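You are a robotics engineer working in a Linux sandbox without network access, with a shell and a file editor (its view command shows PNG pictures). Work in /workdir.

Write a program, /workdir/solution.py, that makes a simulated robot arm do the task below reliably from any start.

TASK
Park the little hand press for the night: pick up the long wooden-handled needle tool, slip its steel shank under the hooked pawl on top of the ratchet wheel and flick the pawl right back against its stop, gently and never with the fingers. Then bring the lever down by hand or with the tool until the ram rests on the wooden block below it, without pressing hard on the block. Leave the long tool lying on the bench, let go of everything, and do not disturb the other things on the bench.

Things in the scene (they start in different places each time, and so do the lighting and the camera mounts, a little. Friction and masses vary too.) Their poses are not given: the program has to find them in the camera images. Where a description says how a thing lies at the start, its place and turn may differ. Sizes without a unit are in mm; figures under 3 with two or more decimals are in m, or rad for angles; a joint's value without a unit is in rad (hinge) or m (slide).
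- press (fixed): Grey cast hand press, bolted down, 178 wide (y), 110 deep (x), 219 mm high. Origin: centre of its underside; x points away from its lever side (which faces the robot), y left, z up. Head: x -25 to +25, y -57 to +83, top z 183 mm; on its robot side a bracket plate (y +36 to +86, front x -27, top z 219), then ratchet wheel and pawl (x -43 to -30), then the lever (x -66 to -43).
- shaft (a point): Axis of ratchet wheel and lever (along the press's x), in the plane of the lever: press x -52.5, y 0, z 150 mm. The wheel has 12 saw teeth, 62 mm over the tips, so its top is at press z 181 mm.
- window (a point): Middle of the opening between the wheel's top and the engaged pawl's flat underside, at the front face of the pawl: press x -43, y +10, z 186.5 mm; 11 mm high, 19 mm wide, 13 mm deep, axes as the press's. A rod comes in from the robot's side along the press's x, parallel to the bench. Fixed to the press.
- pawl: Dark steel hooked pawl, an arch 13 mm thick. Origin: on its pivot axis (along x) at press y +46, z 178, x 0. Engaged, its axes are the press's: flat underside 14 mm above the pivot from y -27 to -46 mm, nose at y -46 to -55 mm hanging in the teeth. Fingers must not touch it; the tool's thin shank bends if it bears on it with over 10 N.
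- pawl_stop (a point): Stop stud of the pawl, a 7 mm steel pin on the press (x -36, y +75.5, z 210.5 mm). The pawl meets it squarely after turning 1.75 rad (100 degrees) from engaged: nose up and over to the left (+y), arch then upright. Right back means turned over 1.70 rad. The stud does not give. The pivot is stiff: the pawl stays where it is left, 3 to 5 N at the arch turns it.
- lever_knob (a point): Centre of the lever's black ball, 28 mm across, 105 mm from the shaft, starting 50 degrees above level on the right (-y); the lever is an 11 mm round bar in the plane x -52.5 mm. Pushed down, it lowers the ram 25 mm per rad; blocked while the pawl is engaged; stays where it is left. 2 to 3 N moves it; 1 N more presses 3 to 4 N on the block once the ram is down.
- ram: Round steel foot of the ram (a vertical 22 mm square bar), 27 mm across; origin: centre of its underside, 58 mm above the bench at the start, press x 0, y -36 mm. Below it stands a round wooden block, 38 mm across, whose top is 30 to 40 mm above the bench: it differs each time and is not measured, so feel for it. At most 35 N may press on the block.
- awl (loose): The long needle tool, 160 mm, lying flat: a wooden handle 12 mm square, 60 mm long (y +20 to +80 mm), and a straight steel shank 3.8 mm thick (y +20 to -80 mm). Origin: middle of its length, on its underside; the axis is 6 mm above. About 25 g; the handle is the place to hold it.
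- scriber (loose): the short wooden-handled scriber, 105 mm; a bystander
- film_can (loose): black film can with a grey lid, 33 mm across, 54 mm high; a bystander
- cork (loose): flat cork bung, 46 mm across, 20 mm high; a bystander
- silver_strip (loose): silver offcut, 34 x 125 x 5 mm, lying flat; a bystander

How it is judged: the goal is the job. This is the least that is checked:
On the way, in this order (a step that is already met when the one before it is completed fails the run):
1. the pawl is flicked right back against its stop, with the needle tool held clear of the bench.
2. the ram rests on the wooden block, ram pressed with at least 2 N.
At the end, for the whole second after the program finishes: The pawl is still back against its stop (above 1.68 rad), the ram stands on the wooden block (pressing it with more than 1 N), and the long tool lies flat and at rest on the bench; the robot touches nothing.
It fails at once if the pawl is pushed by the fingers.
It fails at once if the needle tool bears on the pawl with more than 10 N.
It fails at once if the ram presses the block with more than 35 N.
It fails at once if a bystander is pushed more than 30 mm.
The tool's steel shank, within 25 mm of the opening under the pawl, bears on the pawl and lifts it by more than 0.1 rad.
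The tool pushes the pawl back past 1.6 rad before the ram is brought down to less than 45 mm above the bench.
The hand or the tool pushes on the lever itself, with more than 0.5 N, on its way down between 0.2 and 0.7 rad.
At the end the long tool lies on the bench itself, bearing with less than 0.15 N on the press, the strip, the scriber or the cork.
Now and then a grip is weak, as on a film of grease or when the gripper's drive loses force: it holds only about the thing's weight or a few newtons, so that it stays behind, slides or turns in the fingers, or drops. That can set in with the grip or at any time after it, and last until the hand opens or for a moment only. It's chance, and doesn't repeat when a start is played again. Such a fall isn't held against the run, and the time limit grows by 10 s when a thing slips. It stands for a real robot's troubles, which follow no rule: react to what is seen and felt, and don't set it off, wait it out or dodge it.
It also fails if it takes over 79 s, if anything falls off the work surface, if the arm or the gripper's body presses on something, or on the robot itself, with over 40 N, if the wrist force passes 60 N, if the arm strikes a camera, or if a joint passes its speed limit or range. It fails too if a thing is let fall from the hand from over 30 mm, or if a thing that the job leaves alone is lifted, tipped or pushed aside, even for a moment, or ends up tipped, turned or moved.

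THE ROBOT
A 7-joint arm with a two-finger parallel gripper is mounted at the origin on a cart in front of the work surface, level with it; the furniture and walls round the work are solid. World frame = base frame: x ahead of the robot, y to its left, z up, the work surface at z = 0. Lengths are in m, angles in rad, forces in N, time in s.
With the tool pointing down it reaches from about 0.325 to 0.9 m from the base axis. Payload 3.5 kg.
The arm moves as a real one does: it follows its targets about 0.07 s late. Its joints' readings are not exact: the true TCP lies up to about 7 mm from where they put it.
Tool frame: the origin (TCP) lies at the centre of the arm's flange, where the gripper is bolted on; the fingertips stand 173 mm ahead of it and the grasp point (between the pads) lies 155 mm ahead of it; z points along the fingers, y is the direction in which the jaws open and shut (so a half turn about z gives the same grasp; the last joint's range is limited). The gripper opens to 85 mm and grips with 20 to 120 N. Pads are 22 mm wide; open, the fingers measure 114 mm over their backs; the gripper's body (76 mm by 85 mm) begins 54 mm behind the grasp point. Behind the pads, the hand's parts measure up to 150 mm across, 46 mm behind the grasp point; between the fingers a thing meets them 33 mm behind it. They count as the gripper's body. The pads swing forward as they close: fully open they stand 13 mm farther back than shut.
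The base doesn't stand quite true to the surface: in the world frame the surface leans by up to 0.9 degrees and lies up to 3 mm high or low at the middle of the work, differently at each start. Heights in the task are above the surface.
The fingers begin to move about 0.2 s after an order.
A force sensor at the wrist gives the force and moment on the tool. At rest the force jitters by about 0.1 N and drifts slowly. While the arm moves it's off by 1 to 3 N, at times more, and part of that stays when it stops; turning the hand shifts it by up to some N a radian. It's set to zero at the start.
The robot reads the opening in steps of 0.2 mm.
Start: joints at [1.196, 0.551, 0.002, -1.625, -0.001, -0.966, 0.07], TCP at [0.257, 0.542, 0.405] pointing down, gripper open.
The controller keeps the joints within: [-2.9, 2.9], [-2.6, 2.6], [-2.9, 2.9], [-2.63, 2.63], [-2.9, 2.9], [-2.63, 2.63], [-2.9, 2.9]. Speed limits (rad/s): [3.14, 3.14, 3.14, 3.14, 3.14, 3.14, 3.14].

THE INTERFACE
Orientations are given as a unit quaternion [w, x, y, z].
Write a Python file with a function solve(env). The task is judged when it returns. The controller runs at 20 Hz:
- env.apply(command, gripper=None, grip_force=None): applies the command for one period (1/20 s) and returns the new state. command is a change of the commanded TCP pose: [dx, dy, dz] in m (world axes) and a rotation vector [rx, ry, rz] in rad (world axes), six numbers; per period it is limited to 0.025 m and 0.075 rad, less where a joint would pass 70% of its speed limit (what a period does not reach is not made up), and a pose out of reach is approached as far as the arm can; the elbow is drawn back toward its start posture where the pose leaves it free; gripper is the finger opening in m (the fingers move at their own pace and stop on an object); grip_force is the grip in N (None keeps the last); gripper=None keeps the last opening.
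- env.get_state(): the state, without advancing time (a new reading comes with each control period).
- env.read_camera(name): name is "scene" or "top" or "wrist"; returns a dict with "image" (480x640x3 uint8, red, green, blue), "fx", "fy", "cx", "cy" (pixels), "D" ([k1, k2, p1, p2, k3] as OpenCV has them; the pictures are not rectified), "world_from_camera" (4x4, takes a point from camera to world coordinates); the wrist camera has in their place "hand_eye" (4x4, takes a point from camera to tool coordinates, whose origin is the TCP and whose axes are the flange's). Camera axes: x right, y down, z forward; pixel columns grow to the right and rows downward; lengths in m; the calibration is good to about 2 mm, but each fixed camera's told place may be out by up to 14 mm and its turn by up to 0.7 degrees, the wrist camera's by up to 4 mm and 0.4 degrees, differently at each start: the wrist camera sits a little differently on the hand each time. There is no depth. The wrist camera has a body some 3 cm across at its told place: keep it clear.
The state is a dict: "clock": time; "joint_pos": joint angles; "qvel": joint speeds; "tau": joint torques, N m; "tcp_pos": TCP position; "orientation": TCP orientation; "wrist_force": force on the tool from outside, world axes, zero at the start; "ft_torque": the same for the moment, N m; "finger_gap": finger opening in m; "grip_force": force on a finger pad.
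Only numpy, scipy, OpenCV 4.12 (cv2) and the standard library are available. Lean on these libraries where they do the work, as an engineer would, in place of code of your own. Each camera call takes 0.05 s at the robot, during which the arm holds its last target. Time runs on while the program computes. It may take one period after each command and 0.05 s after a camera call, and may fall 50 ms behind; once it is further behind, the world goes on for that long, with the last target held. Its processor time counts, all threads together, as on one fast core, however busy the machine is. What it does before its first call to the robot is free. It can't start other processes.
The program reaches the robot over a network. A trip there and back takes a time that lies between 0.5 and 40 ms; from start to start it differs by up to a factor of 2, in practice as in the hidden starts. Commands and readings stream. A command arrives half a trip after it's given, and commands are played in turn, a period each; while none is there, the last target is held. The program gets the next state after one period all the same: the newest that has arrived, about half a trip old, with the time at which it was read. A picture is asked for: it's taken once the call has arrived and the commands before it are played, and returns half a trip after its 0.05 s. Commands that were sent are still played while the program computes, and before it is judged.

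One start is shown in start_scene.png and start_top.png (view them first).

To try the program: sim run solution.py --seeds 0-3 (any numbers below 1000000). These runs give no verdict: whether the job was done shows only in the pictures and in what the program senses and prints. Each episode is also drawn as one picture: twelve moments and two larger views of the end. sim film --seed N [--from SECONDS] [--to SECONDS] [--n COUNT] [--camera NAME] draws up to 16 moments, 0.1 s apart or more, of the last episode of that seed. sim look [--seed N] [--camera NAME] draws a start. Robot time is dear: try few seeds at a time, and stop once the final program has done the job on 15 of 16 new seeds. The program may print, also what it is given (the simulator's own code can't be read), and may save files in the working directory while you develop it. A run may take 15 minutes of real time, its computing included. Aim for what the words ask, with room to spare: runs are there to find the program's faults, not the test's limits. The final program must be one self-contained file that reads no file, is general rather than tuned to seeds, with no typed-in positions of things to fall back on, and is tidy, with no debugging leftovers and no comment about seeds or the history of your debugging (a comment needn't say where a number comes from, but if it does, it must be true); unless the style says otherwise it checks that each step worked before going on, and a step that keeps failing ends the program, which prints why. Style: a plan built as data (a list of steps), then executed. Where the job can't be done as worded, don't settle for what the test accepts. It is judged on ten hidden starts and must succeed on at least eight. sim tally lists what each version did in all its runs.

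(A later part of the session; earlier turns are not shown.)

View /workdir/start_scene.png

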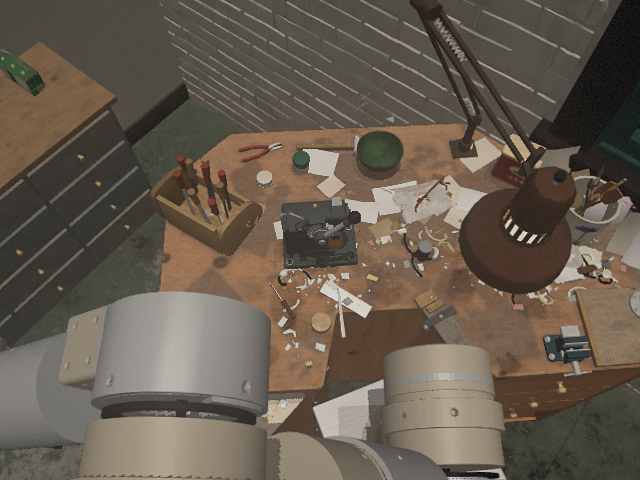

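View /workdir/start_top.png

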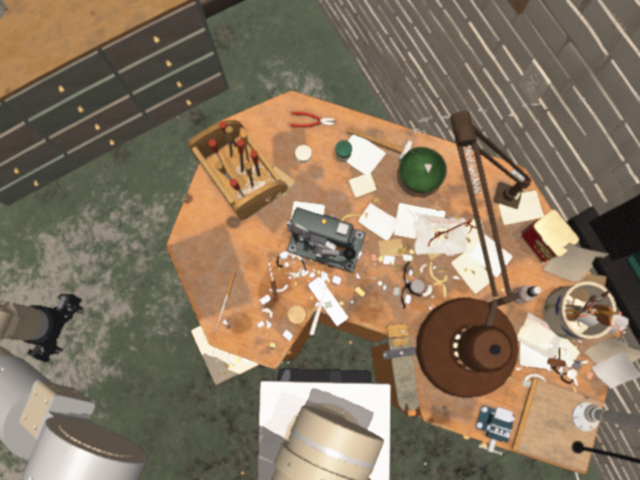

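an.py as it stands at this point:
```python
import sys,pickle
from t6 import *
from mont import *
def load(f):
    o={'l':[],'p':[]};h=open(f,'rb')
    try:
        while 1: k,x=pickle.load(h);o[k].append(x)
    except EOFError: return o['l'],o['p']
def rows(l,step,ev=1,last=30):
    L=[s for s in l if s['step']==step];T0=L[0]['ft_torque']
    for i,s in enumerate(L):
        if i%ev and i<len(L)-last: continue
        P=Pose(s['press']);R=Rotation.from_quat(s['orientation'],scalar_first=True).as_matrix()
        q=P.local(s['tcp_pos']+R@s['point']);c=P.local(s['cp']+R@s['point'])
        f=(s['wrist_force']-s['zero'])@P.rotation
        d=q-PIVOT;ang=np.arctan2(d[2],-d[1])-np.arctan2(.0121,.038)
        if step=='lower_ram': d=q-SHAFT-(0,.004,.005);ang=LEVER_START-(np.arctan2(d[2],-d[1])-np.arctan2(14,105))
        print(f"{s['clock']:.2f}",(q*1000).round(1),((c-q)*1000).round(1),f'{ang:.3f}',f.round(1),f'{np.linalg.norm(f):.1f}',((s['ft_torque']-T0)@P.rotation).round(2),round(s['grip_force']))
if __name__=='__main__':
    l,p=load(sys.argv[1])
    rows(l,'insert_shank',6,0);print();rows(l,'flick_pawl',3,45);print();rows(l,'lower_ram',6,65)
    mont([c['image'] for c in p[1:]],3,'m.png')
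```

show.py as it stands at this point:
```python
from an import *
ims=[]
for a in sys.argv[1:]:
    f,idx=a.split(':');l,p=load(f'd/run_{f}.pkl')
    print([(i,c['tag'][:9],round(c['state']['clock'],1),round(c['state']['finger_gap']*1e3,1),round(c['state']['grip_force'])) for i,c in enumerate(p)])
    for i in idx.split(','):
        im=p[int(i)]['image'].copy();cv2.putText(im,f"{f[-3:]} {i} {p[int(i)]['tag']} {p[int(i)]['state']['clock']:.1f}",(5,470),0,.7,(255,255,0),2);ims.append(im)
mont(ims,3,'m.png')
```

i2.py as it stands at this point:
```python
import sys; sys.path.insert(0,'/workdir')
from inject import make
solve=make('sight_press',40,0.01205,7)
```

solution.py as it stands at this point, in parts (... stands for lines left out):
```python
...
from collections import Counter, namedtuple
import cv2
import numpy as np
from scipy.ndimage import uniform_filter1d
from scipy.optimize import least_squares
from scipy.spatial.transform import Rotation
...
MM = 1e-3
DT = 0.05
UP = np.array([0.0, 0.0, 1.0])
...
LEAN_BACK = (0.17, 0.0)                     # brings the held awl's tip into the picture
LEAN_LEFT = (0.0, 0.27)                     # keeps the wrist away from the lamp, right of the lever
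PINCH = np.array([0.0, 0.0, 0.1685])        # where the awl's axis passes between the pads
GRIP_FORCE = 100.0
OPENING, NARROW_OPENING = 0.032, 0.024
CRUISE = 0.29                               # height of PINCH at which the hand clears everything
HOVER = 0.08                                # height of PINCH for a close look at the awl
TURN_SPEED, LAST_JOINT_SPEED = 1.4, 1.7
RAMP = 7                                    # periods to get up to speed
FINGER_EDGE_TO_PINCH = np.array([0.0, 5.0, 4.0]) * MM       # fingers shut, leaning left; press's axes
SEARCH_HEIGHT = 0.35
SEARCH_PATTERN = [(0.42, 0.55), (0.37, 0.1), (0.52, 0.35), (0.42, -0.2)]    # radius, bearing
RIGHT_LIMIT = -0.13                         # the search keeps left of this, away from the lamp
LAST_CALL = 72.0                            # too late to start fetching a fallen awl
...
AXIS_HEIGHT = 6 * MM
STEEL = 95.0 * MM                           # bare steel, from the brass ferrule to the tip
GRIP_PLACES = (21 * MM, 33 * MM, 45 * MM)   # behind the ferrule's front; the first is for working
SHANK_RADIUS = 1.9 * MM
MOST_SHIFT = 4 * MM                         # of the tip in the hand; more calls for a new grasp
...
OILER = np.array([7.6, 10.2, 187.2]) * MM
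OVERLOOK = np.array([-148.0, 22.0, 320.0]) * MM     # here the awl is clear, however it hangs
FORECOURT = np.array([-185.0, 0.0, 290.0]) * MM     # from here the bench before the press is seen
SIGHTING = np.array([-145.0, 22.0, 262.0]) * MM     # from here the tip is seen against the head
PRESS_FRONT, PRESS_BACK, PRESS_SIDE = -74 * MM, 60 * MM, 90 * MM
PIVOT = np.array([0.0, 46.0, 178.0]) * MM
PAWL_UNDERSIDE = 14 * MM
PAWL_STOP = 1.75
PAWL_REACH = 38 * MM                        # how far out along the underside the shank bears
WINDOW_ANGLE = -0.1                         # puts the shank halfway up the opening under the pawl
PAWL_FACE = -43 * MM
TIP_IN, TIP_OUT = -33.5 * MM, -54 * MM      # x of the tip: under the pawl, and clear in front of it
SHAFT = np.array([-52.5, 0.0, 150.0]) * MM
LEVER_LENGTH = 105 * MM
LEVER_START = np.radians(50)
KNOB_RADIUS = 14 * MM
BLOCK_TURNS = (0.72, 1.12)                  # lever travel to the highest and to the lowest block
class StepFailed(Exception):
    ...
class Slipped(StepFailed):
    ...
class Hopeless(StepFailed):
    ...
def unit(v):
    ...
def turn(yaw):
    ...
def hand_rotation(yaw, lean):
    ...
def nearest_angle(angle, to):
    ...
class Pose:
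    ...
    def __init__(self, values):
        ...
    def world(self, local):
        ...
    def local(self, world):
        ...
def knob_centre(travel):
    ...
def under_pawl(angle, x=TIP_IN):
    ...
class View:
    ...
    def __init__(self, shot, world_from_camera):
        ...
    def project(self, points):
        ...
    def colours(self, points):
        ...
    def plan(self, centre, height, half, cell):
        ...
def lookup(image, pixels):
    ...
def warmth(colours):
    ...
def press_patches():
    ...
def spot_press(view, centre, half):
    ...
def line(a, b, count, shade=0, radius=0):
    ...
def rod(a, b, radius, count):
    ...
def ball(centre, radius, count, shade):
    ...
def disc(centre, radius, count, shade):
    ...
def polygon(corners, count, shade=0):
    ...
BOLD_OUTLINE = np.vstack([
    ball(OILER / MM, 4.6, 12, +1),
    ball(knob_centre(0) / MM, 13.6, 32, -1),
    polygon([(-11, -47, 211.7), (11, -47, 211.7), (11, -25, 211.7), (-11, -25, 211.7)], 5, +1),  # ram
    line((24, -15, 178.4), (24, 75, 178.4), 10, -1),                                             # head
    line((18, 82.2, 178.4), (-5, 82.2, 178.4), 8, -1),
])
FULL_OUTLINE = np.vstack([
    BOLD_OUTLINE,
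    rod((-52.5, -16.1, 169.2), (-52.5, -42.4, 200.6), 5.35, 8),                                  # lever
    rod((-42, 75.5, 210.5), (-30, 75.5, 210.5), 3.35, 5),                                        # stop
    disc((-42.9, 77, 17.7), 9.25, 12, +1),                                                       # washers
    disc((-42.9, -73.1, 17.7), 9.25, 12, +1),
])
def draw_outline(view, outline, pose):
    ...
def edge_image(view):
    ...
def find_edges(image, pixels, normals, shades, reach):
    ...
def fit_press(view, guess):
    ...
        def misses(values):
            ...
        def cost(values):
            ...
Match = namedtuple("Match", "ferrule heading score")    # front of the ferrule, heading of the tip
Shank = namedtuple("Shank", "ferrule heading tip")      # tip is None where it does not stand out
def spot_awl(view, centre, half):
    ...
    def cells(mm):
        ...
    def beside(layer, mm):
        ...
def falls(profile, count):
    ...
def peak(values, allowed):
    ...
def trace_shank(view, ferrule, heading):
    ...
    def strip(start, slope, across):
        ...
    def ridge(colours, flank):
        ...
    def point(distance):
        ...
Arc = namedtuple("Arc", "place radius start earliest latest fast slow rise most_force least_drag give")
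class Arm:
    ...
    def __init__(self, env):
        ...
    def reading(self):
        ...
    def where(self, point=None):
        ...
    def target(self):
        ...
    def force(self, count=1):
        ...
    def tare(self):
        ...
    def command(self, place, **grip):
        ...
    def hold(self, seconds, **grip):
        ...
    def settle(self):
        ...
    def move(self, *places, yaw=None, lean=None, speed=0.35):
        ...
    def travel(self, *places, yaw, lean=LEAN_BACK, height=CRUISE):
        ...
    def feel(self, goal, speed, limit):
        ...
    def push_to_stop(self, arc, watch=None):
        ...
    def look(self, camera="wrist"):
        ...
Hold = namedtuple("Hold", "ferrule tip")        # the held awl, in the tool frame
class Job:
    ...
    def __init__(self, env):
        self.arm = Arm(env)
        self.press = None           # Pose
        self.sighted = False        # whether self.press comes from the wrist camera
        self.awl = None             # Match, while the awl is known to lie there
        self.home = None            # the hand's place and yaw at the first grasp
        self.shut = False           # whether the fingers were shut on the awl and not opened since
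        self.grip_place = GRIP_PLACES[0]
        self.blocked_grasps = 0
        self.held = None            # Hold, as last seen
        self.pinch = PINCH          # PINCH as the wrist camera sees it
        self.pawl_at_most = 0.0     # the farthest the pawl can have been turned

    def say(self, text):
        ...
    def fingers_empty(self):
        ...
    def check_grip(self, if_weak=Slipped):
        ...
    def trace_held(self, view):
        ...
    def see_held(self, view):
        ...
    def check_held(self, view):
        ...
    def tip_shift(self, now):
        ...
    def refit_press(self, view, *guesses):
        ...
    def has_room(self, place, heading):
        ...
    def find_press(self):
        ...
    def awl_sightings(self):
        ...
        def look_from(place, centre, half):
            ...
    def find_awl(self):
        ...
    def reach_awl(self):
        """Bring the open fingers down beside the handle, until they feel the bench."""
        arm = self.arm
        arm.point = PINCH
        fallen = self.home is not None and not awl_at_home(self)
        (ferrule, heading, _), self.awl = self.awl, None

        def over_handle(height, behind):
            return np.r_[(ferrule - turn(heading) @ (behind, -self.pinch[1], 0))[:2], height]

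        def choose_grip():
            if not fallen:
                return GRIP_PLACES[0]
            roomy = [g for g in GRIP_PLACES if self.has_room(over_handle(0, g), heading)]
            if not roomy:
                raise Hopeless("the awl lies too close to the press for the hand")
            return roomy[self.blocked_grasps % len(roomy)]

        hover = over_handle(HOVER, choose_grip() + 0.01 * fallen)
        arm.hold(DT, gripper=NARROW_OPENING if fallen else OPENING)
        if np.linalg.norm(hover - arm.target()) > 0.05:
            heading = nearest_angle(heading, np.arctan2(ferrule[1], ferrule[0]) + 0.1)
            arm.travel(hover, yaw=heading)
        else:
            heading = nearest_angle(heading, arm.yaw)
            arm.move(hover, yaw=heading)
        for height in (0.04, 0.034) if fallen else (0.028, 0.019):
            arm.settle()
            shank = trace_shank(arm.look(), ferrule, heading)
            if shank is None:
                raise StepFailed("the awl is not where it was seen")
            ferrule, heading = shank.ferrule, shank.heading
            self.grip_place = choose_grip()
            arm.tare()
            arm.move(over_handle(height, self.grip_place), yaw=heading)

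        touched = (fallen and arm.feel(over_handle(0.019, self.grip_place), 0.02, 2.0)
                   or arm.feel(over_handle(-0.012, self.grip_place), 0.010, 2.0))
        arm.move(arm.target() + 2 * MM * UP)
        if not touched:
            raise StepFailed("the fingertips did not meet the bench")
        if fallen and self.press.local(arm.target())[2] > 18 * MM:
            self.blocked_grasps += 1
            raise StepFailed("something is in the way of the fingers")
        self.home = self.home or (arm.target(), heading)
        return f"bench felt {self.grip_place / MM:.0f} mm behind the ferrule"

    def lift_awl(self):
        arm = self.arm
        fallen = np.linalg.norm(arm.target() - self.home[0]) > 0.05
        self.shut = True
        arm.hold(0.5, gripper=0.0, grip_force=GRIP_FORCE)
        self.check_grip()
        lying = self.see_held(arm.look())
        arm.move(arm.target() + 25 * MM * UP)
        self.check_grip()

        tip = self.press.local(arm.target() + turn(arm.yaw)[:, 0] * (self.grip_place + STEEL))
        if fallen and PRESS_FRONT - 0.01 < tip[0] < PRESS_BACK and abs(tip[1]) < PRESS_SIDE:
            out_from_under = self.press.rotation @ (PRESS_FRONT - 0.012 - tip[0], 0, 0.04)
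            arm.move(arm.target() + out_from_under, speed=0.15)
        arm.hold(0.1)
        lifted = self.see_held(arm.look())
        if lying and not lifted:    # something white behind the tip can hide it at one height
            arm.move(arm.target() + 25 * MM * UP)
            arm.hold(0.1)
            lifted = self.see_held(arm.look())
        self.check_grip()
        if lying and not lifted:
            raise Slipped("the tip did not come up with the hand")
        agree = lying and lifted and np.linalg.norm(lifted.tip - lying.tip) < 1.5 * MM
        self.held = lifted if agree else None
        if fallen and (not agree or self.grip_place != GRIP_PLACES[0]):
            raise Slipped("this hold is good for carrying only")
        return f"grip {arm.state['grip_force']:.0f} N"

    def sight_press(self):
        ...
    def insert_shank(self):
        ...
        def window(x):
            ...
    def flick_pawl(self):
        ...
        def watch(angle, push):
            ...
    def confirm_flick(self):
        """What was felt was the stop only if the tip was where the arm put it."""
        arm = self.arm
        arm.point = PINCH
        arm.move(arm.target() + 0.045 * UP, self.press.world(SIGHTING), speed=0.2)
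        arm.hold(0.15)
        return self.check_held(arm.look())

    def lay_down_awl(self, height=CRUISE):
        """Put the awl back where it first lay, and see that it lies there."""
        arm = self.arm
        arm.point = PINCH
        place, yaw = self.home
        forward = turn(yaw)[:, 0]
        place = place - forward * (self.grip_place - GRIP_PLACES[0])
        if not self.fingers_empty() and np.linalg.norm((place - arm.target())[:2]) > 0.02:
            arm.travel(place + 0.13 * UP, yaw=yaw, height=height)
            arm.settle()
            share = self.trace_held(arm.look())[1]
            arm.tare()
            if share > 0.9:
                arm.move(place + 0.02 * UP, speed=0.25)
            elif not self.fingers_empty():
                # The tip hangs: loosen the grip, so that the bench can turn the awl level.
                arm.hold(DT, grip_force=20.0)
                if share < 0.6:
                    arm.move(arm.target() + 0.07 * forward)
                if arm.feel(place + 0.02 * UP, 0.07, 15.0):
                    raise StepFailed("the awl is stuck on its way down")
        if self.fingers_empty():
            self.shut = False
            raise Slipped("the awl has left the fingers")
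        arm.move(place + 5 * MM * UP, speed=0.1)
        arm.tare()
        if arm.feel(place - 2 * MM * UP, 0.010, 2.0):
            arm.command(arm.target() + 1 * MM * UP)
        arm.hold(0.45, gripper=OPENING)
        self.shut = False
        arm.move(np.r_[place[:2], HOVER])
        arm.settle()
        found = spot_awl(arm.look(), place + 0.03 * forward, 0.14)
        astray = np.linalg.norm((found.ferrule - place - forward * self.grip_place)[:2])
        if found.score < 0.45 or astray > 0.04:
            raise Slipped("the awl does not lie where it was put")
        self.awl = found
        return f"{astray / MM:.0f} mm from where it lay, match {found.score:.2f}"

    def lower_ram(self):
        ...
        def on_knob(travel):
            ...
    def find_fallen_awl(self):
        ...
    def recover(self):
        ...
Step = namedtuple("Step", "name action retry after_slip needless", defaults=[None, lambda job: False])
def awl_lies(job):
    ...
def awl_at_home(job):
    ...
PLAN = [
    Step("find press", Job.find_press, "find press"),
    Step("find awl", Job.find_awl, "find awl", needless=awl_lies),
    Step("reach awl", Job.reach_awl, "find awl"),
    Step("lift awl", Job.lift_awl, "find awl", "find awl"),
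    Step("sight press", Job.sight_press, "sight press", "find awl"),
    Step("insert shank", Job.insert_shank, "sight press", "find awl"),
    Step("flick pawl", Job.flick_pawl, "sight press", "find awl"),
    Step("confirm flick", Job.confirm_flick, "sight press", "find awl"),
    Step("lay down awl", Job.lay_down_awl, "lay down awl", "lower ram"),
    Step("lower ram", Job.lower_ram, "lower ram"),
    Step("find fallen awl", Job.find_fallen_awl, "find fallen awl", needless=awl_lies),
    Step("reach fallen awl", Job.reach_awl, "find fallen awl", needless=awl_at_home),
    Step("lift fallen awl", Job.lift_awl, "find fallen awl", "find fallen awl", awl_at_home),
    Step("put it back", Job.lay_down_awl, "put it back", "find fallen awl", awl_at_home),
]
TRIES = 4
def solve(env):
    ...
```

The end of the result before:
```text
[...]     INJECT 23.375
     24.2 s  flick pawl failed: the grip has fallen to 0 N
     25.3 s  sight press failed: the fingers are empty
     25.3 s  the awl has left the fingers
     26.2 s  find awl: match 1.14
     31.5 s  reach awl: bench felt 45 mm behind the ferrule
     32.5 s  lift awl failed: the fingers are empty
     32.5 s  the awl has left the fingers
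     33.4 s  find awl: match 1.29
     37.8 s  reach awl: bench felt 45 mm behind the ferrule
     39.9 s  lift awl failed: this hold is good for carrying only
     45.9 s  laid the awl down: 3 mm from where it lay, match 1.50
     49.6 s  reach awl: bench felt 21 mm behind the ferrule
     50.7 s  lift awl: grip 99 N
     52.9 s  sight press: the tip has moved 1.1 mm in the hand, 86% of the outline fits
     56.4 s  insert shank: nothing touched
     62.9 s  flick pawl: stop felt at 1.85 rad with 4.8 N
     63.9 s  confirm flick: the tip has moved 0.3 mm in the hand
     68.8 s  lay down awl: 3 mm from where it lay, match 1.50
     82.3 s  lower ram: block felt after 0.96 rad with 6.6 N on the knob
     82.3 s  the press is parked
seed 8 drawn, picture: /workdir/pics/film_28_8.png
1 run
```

```bash
cd /workdir; cat > t11.py <<'E'
from an import *
import glob
for f in sorted(glob.glob('d/run_?????????.pkl'))[-7:]:
    l,p=load(f);print(f)
    for i in range(1,len(l)):
        if l[i]['step']=='lift_awl' and l[i-1]['step']!='lift_awl':
            print('  ',round(l[i]['clock'],1),' '.join(f"{s['finger_gap']*1e3:.1f}/{s['grip_force']:.0f}" for s in l[i+5:i+19]),'fz',np.round([s['wrist_force'][2]-s['zero'][2] for s in l[i+6:i+13]]))
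l,p=load('d/run_226192107.pkl')
i=np.argmax([np.linalg.norm(s['wrist_force']) for s in l])
for s in l[i-12:i+5]: print(s['step'],round(s['clock'],2),(s['tcp_pos']*1e3).round(1),(s['cp']*1e3).round(1),s['wrist_force'].round(1),s['joint_pos'].round(2))
E
python3 t11.py;python3 show.py 226192107:10,11,12,13,15,16,17,18 226116447:11,12,13,14 >/dev/null
```

View /workdir/m.png

```text
d/run_225684958.pkl
   8.0 19.9/1 12.4/0 8.6/99 8.6/99 8.6/99 8.6/99 8.6/98 8.6/98 8.6/98 8.6/98 8.6/98 8.6/98 8.6/98 8.6/98 fz [ 0. -0.  2.  1.  1. -2. -2.]
   28.9 12.0/0 8.6/99 8.6/99 8.6/99 8.6/99 11.5/11 11.8/2 11.8/2 11.8/1 11.8/0 7.2/0 0.7/0 0.0/0 0.0/0 fz [ 2.  5.  3.  4.  0. -1. -1.]
   42.1 12.0/0 8.8/99 8.8/100 8.8/99 8.8/99 8.8/99 8.8/99 8.8/99 8.8/99 8.8/99 8.8/99 8.8/99 8.8/99 8.8/99 fz [ 1.  5.  2.  3.  2. -1. -1.]
   55.1 19.9/0 12.4/0 8.4/99 8.4/100 8.4/99 8.4/99 8.4/99 8.4/99 8.4/99 8.4/99 8.4/99 8.4/99 8.4/99 8.4/99 fz [ 0.  0.  7. -0.  0. -1. -1.]
d/run_225835255.pkl
   7.8 19.9/0 12.4/0 8.6/99 8.6/99 8.6/99 8.6/99 8.6/98 8.6/98 8.6/98 8.6/98 8.6/98 8.6/98 8.6/98 8.6/98 fz [ 0.  0.  5.  2.  4. -1. -1.]
   21.7 19.9/1 12.4/0 8.6/99 8.6/99 8.6/99 8.6/99 8.6/98 8.6/98 8.6/98 8.6/98 8.6/98 8.6/98 8.6/98 8.6/98 fz [ 1.  0.  6.  5.  4. -1. -1.]
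d/run_225893707.pkl
   7.5 19.9/0 12.4/1 8.6/99 8.6/99 8.6/99 8.6/99 8.6/98 8.6/98 8.6/98 8.6/98 8.6/98 8.6/98 8.6/98 8.6/98 fz [ 1.  0.  5.  4.  4. -1. -2.]
   21.6 19.9/2 12.4/1 8.6/98 8.6/99 8.6/99 8.6/99 8.6/98 8.6/98 8.6/98 8.6/98 8.6/98 8.6/98 8.6/98 8.6/98 fz [ 2.  0.  8.  6.  4. -1. -1.]
   35.0 19.9/2 12.4/1 8.6/98 8.6/99 8.6/99 8.6/99 8.6/98 8.6/98 8.6/98 8.6/98 8.6/98 8.6/98 8.6/98 8.6/98 fz [ 2.  0.  9.  6.  4. -1. -1.]
   48.4 19.9/2 12.4/1 8.6/98 8.6/99 8.6/99 10.8/34 11.8/8 12.0/1 12.0/1 11.8/0 9.0/0 1.6/0 0.0/0 0.0/0 fz [ 2. -0.  8.  6. -1. -2. -1.]
   53.8 19.9/2 12.4/2 8.6/99 8.6/101 8.6/100 8.6/100 8.6/98 8.6/98 8.6/98 8.6/98 8.6/98 8.6/98 8.6/98 8.6/98 fz [ 4.  1. 10.  6.  5. -1. -1.]
d/run_225980291.pkl
   12.1 19.9/0 12.4/0 8.6/99 8.6/99 8.6/99 8.6/98 8.6/98 8.6/98 8.6/98 8.6/98 8.6/98 8.6/98 8.6/98 8.6/98 fz [ 0.  0.  6.  4.  1. -2. -1.]
   29.9 12.0/1 8.6/99 8.6/99 8.6/99 8.6/99 8.6/99 8.6/98 8.6/98 8.6/98 8.6/98 8.6/98 8.6/98 8.6/98 8.6/98 fz [ 3.  6.  4.  4.  3. -1. -1.]
d/run_226116447.pkl
   8.0 19.9/0 12.4/0 8.6/98 8.6/99 8.6/98 8.6/99 11.5/14 11.8/3 12.0/1 12.0/0 9.3/0 1.8/0 0.0/0 0.0/0 fz [ 0. -1.  4. -0.  2. -1. -1.]
   13.2 19.9/0 12.4/0 8.6/98 8.6/98 8.6/98 8.6/99 8.6/98 8.6/98 8.6/98 8.6/98 8.6/98 8.6/98 8.6/98 8.6/98 fz [-0. -0.  2.  1.  2. -1. -1.]
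   24.4 12.0/1 9.0/99 9.0/99 9.0/99 9.0/99 9.0/99 9.0/98 9.0/98 9.0/98 9.0/98 9.0/98 9.0/98 9.0/98 9.0/98 fz [ 3.  3.  2.  2.  2. -1. -1.]
   37.3 19.9/2 12.4/1 8.6/98 8.6/99 8.6/99 8.6/99 8.6/98 8.6/98 8.6/98 8.6/98 8.6/98 8.6/98 8.6/98 8.6/98 fz [ 2.  0.  4.  2.  3. -1. -1.]
d/run_226192107.pkl
   7.6 19.9/0 12.4/1 8.6/99 8.6/99 8.6/99 8.6/99 8.6/98 8.6/98 8.6/98 8.6/98 8.6/98 8.6/98 8.6/98 8.6/98 fz [ 1. -0.  5.  4.  4. -2. -1.]
   45.4 12.0/1 7.2/98 7.0/99 7.0/98 7.0/98 11.5/9 11.8/2 11.8/1 8.4/0 0.9/0 0.0/0 0.0/0 0.0/0 0.0/0 fz [ 1. 10.  7.  7. -0. -1. -1.]
   51.0 12.0/1 7.2/98 7.0/99 7.0/98 7.0/98 7.0/98 6.8/98 6.8/98 6.8/98 6.8/98 6.8/98 6.8/98 6.8/98 6.8/98 fz [ 0. 10.  7.  7.  6. -2. -1.]
d/run_226263294.pkl
   7.2 19.9/0 12.4/0 8.6/99 8.6/99 8.6/99 8.6/99 11.5/14 11.5/11 11.5/10 11.5/9 11.5/9 11.5/9 11.5/9 11.5/9 fz [ 1.  1.  7.  5.  2. -1. -1.]
   14.4 19.9/3 12.4/2 8.6/98 8.6/100 8.6/100 8.6/99 8.6/98 8.6/98 8.6/98 8.6/98 8.6/98 8.6/98 8.6/98 8.6/98 fz [ 3.  0. 10. 11.  6. -1. -1.]
   31.6 12.0/0 8.6/99 8.6/99 8.6/99 8.6/99 11.3/14 11.8/3 11.8/1 11.8/1 11.8/0 7.9/0 0.9/0 0.0/0 0.0/0 fz [ 3.  6.  4.  5. -0. -1. -0.]
   37.8 12.0/0 8.6/99 8.6/99 8.6/99 8.6/99 8.6/99 8.6/99 8.6/99 8.6/99 8.6/99 8.6/99 8.6/99 8.6/99 8.6/99 fz [ 2.  4.  2.  3.  2. -2. -2.]
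   49.6 19.9/0 12.4/0 8.6/99 8.6/100 8.6/100 8.6/99 8.6/99 8.6/99 8.6/99 8.6/99 8.6/99 8.6/99 8.6/99 8.6/99 fz [ 1.  0.  7.  6.  3. -1. -1.]
lay_down_awl 55.65 [395.5 265.1 195.1] [395.7 265.5 195.6] [ 0.8 -1.6 -0.9] [ 0.93  0.86 -0.3  -1.96  0.19 -0.44  1.93]
lay_down_awl 55.7 [395.5 265.1 193.4] [395.7 265.5 194.9] [ 0.8 -1.3 -0.8] [ 0.93  0.87 -0.3  -1.97  0.19 -0.44  1.94]
lay_down_awl 55.75 [395.8 265.3 193.3] [395.7 265.5 193.4] [ 0.6 -1.4 -0.5] [ 0.93  0.86 -0.3  -1.97  0.19 -0.43  1.94]
lay_down_awl 55.8 [396.1 265.6 193.2] [395.7 265.5 191.3] [ 1.1 -1.5  0.2] [ 0.93  0.86 -0.3  -1.97  0.19 -0.43  1.94]
lay_down_awl 55.85 [396.3 265.9 192.2] [395.7 265.5 189.1] [ 0.8 -1.3  0.1] [ 0.93  0.86 -0.29 -1.97  0.18 -0.42  1.95]
lay_down_awl 55.9 [396.3 266.  190.4] [395.7 265.5 187. ] [ 1.2 -0.9  0.5] [ 0.92  0.87 -0.29 -1.97  0.18 -0.42  1.95]
lay_down_awl 55.95 [396.1 266.  188.1] [395.7 265.5 184.9] [ 0.8 -1.1  0.2] [ 0.92  0.87 -0.29 -1.97  0.18 -0.42  1.95]
lay_down_awl 56.0 [395.9 265.9 185.5] [395.7 265.5 182.7] [ 0.9 -1.3 -0.3] [ 0.92  0.87 -0.28 -1.97  0.18 -0.41  1.95]
lay_down_awl 56.05 [395.9 265.8 183. ] [395.7 265.5 181.3] [ 1.3 -1.2  0.1] [ 0.92  0.88 -0.28 -1.97  0.18 -0.41  1.95]
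lay_down_awl 56.1 [396.2 265.7 181.6] [395.7 265.5 180.6] [-2.5 -0.5 22.4] [ 0.92  0.88 -0.28 -1.97  0.17 -0.4   1.96]
lay_down_awl 56.15 [396.3 265.6 181.5] [395.7 265.5 180.6] [-3.7  2.3 30.5] [ 0.92  0.88 -0.28 -1.97  0.17 -0.4   1.96]
lay_down_awl 56.2 [396.4 265.6 181.4] [395.7 265.5 180.1] [-4.5  2.9 33.6] [ 0.92  0.88 -0.28 -1.97  0.17 -0.4   1.96]
lay_down_awl 56.25 [396.4 265.6 181.4] [395.7 265.5 181.1] [-5.1  3.  36.5] [ 0.91  0.88 -0.28 -1.97  0.17 -0.4   1.96]
lay_down_awl 56.3 [396.4 265.6 181.5] [395.7 265.5 181.1] [-3.4  1.9 28.1] [ 0.91  0.88 -0.27 -1.97  0.16 -0.4   1.97]
lay_down_awl 56.35 [396.3 265.6 181.5] [395.7 265.5 181.1] [-2.4  0.9 21.9] [ 0.91  0.88 -0.27 -1.98  0.16 -0.4   1.97]
lay_down_awl 56.4 [396.3 265.5 181.5] [395.7 265.5 181.1] [-2.3  1.  22.5] [ 0.91  0.88 -0.27 -1.98  0.16 -0.4   1.97]
lay_down_awl 56.45 [396.3 265.6 181.5] [395.7 265.5 181.1] [-2.4  1.1 23.5] [ 0.91  0.88 -0.27 -1.98  0.16 -0.4   1.97]
```

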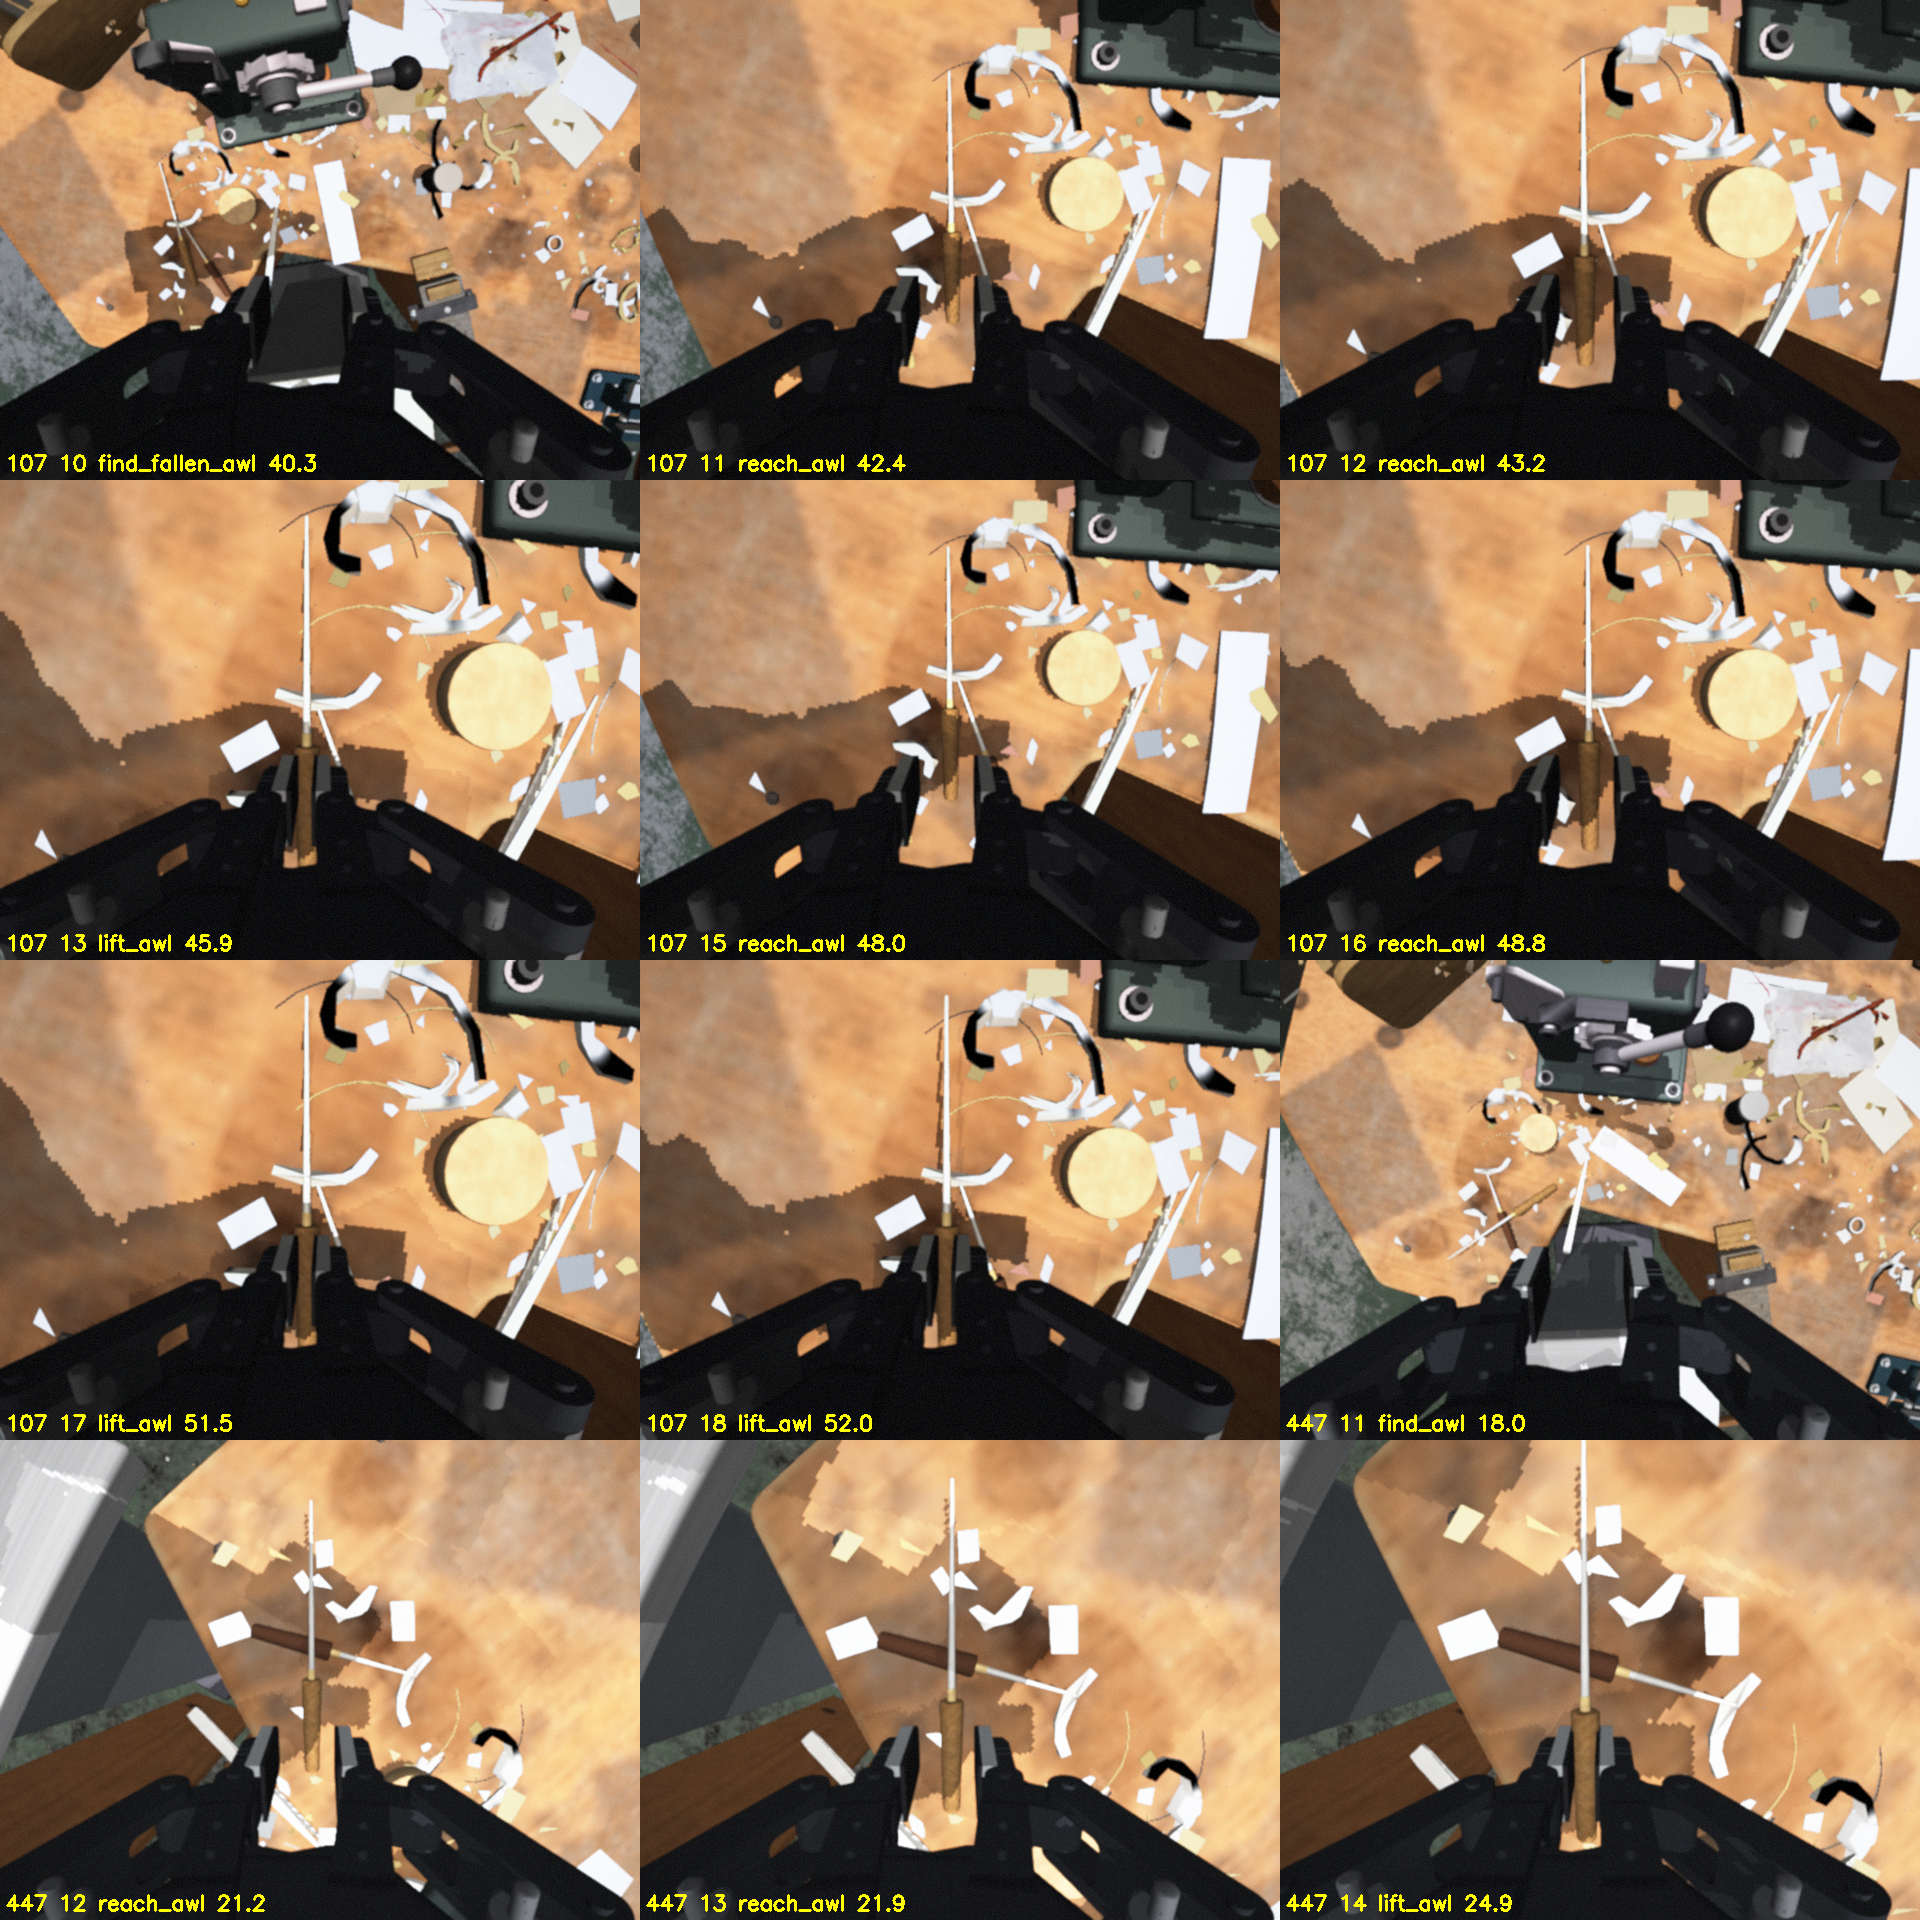

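```bash
cd /workdir; python3 - <<'E'
s=open('solution.py').read()
def R(a,b):
    global s
    assert s.count(a)==1,(s.count(a),a)
    s=s.replace(a,b)
def B(a,b,new):
    global s
    i=s.index(a);j=s.index(b,i) if b else len(s)
    s=s[:i]+new+s[j:]
R("fallen = self.home is not None and not awl_at_home(self)","fallen = self.fallen = self.home is not None and not awl_at_home(self)")
R("        fallen = np.linalg.norm(arm.target() - self.home[0]) > 0.05\n","")
R("if fallen and PRESS_FRONT","if self.fallen and PRESS_FRONT")
R("if fallen and (not agree","if self.fallen and (not agree")
R('''        self.grip_place = GRIP_PLACES[0]
        self.blocked_grasps = 0
''','''        self.fallen = False         # whether the last grasp was of an awl that had fallen
        self.grip_place = GRIP_PLACES[0]
        self.blocked_grasps = 0
''')
B("        if not self.fingers_empty() and np.linalg.norm((place","        arm.hold(0.45, gripper",'''        margin, firmness = (18 if self.fallen else 8) * MM, 2.0
        if not self.fingers_empty() and np.linalg.norm((place - arm.target())[:2]) > 0.02:
            arm.travel(place + 0.13 * UP, yaw=yaw, height=height)
            arm.settle()
            share = self.trace_held(arm.look())[1]
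            if share < 0.9 and not self.fingers_empty():
                # The tip hangs: loosen the grip and let it trail, so that the bench turns it level.
                margin, firmness = 18 * MM, 8.0
                arm.hold(DT, grip_force=20.0)
                arm.tare()
                if share < 0.6:
                    arm.move(arm.target() + 0.07 * forward)
                arm.feel(place + margin * UP, 0.07, 15.0)
        if self.fingers_empty():
            self.shut = False
            raise Slipped("the awl has left the fingers")
        if arm.target()[2] > place[2] + margin + 1 * MM:
            if firmness > 2.0:
                raise StepFailed("the awl is stuck on its way down")
            arm.move(place + margin * UP, speed=0.25)
        arm.hold(0.15)
        if firmness == 2.0:
            arm.tare()
        if arm.feel(place - 3 * MM * UP, 0.008, firmness):
            arm.command(arm.target() + 1 * MM * UP)
''')
B("    def lay_down_awl","        arm.hold(0.45, gripper",'''    def lower_level_awl(self, place):
        arm = self.arm
        start = place + (18 if self.fallen else 8) * MM * UP
        if arm.target()[2] > start[2]:
            arm.move(start, speed=0.25)
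        arm.hold(0.15)
        arm.tare()
        arm.feel(place - 3 * MM * UP, 0.008, 2.0)

    def lower_hanging_awl(self, place, steep):
        """With a loose grip, and a steep tip trailing, the bench turns the awl level."""
        arm = self.arm
        arm.hold(DT, grip_force=20.0)
        arm.tare()
        if steep:
            arm.move(arm.target() + 0.07 * turn(arm.yaw)[:, 0])
        if arm.feel(place + 18 * MM * UP, 0.07, 15.0):
            arm.move(place + 0.13 * UP)
            raise StepFailed("the awl is stuck on its way down")
        arm.feel(place - 3 * MM * UP, 0.010, 8.0)

    def lay_down_awl(self, height=CRUISE):
        """Put the awl back where it first lay, and see that it lies there."""
        arm = self.arm
        arm.point = PINCH
        place, yaw = self.home
        forward = turn(yaw)[:, 0]
        place = place - forward * (self.grip_place - GRIP_PLACES[0])
        share = 1.0
        if not self.fingers_empty() and np.linalg.norm(place - arm.target()) > 0.06:
            arm.travel(place + 0.13 * UP, yaw=yaw, height=height)
            arm.settle()
            share = self.trace_held(arm.look())
        if self.fingers_empty():
            self.shut = False
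            raise Slipped("the awl has left the fingers")
        if share > 0.9:
            self.lower_level_awl(place)
        else:
            self.lower_hanging_awl(place, steep=share < 0.6)
        arm.command(arm.target() + 1 * MM * UP)
''')
R("share = self.trace_held(arm.look())\n","_, share = self.trace_held(arm.look())\n")
open('solution.py','w').write(s)
E
sed -i 's/0.01205,7/0.01194,900/' i2.py; sed 's/0.01194,900/0.01205,4/' i2.py > i4.py; sim run i2.py --seeds 9 & sim run i4.py --seeds 10; wait
```

```text
seed 9: ran (72.43 s, 0.69 s of it while the program computed)
  peaks (forces smoothed over 0.04 s; joint_speed as a share of its limit): {'wrist_N': 19.41, 'joint_speed': 0.68}
  printed:
    log d/run_226395122.pkl
      0.0 s  find press: match 0.86
      1.9 s  find awl: match 1.23
      6.9 s  reach awl: bench felt 21 mm behind the ferrule
      8.1 s  lift awl: grip 98 N
    INJECT 10.175
     10.9 s  sight press failed: the grip has fallen to 0 N
     18.9 s  the awl does not lie where it was put
     19.7 s  find awl: match 0.85
     22.1 s  reach awl failed: the awl is not where it was seen
     22.9 s  find awl: match 0.90
     28.8 s  reach awl: bench felt 21 mm behind the ferrule
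     30.5 s  lift awl failed: the tip did not come up with the hand
     38.7 s  laid the awl down: 4 mm from where it lay, match 1.22
     42.5 s  reach awl: bench felt 21 mm behind the ferrule
     43.6 s  lift awl: grip 98 N
     45.7 s  sight press: the tip has moved 0.1 mm in the hand, 84% of the outline fits
     49.2 s  insert shank: nothing touched
     55.6 s  flick pawl: stop felt at 1.84 rad with 4.8 N
     56.6 s  confirm flick: the tip has moved 0.4 mm in the hand
     61.7 s  lay down awl: 4 mm from where it lay, match 1.24
     71.1 s  lower ram: block felt after 0.79 rad with 6.3 N on the knob
     71.1 s  the press is parked
seed 9 drawn, picture: /workdir/pics/film_30_9.png
1 run
seed 10: ran (80.18 s, 0.75 s of it while the program computed)
  peaks (forces smoothed over 0.04 s; joint_speed as a share of its limit): {'wrist_N': 16.38, 'joint_speed': 0.69}
  printed:
    log d/run_226395325.pkl
      0.0 s  find press: match 0.96
      1.9 s  find awl: match 1.12
      8.1 s  reach awl: bench felt 21 mm behind the ferrule
      9.2 s  lift awl: grip 98 N
    INJECT 11.2333
     12.3 s  sight press failed: the fingers are empty
     12.3 s  the awl has left the fingers
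     13.2 s  find awl: match 1.06
     19.7 s  reach awl: bench felt 21 mm behind the ferrule
     20.8 s  lift awl failed: this hold is good for carrying only
     27.7 s  laid the awl down: 10 mm from where it lay, match 1.30
     31.1 s  reach awl: bench felt 21 mm behind the ferrule
     32.2 s  lift awl: grip 99 N
     35.4 s  sight press failed: the grip has fallen to 5 N
     42.2 s  laid the awl down: 8 mm from where it lay, match 1.20
     45.5 s  reach awl: bench felt 21 mm behind the ferrule
     46.7 s  lift awl: grip 98 N
     49.9 s  sight press: the tip has moved 0.0 mm in the hand, 88% of the outline fits
     53.4 s  insert shank: nothing touched
     59.9 s  flick pawl: stop felt at 1.84 rad with 5.1 N
     60.9 s  confirm flick: the tip has moved 0.1 mm in the hand
     67.1 s  lay down awl: 7 mm from where it lay, match 1.20
     78.9 s  lower ram: block felt after 0.85 rad with 6.6 N on the knob
     78.9 s  the press is parked
seed 10 drawn, picture: /workdir/pics/film_29_10.png
1 run
```

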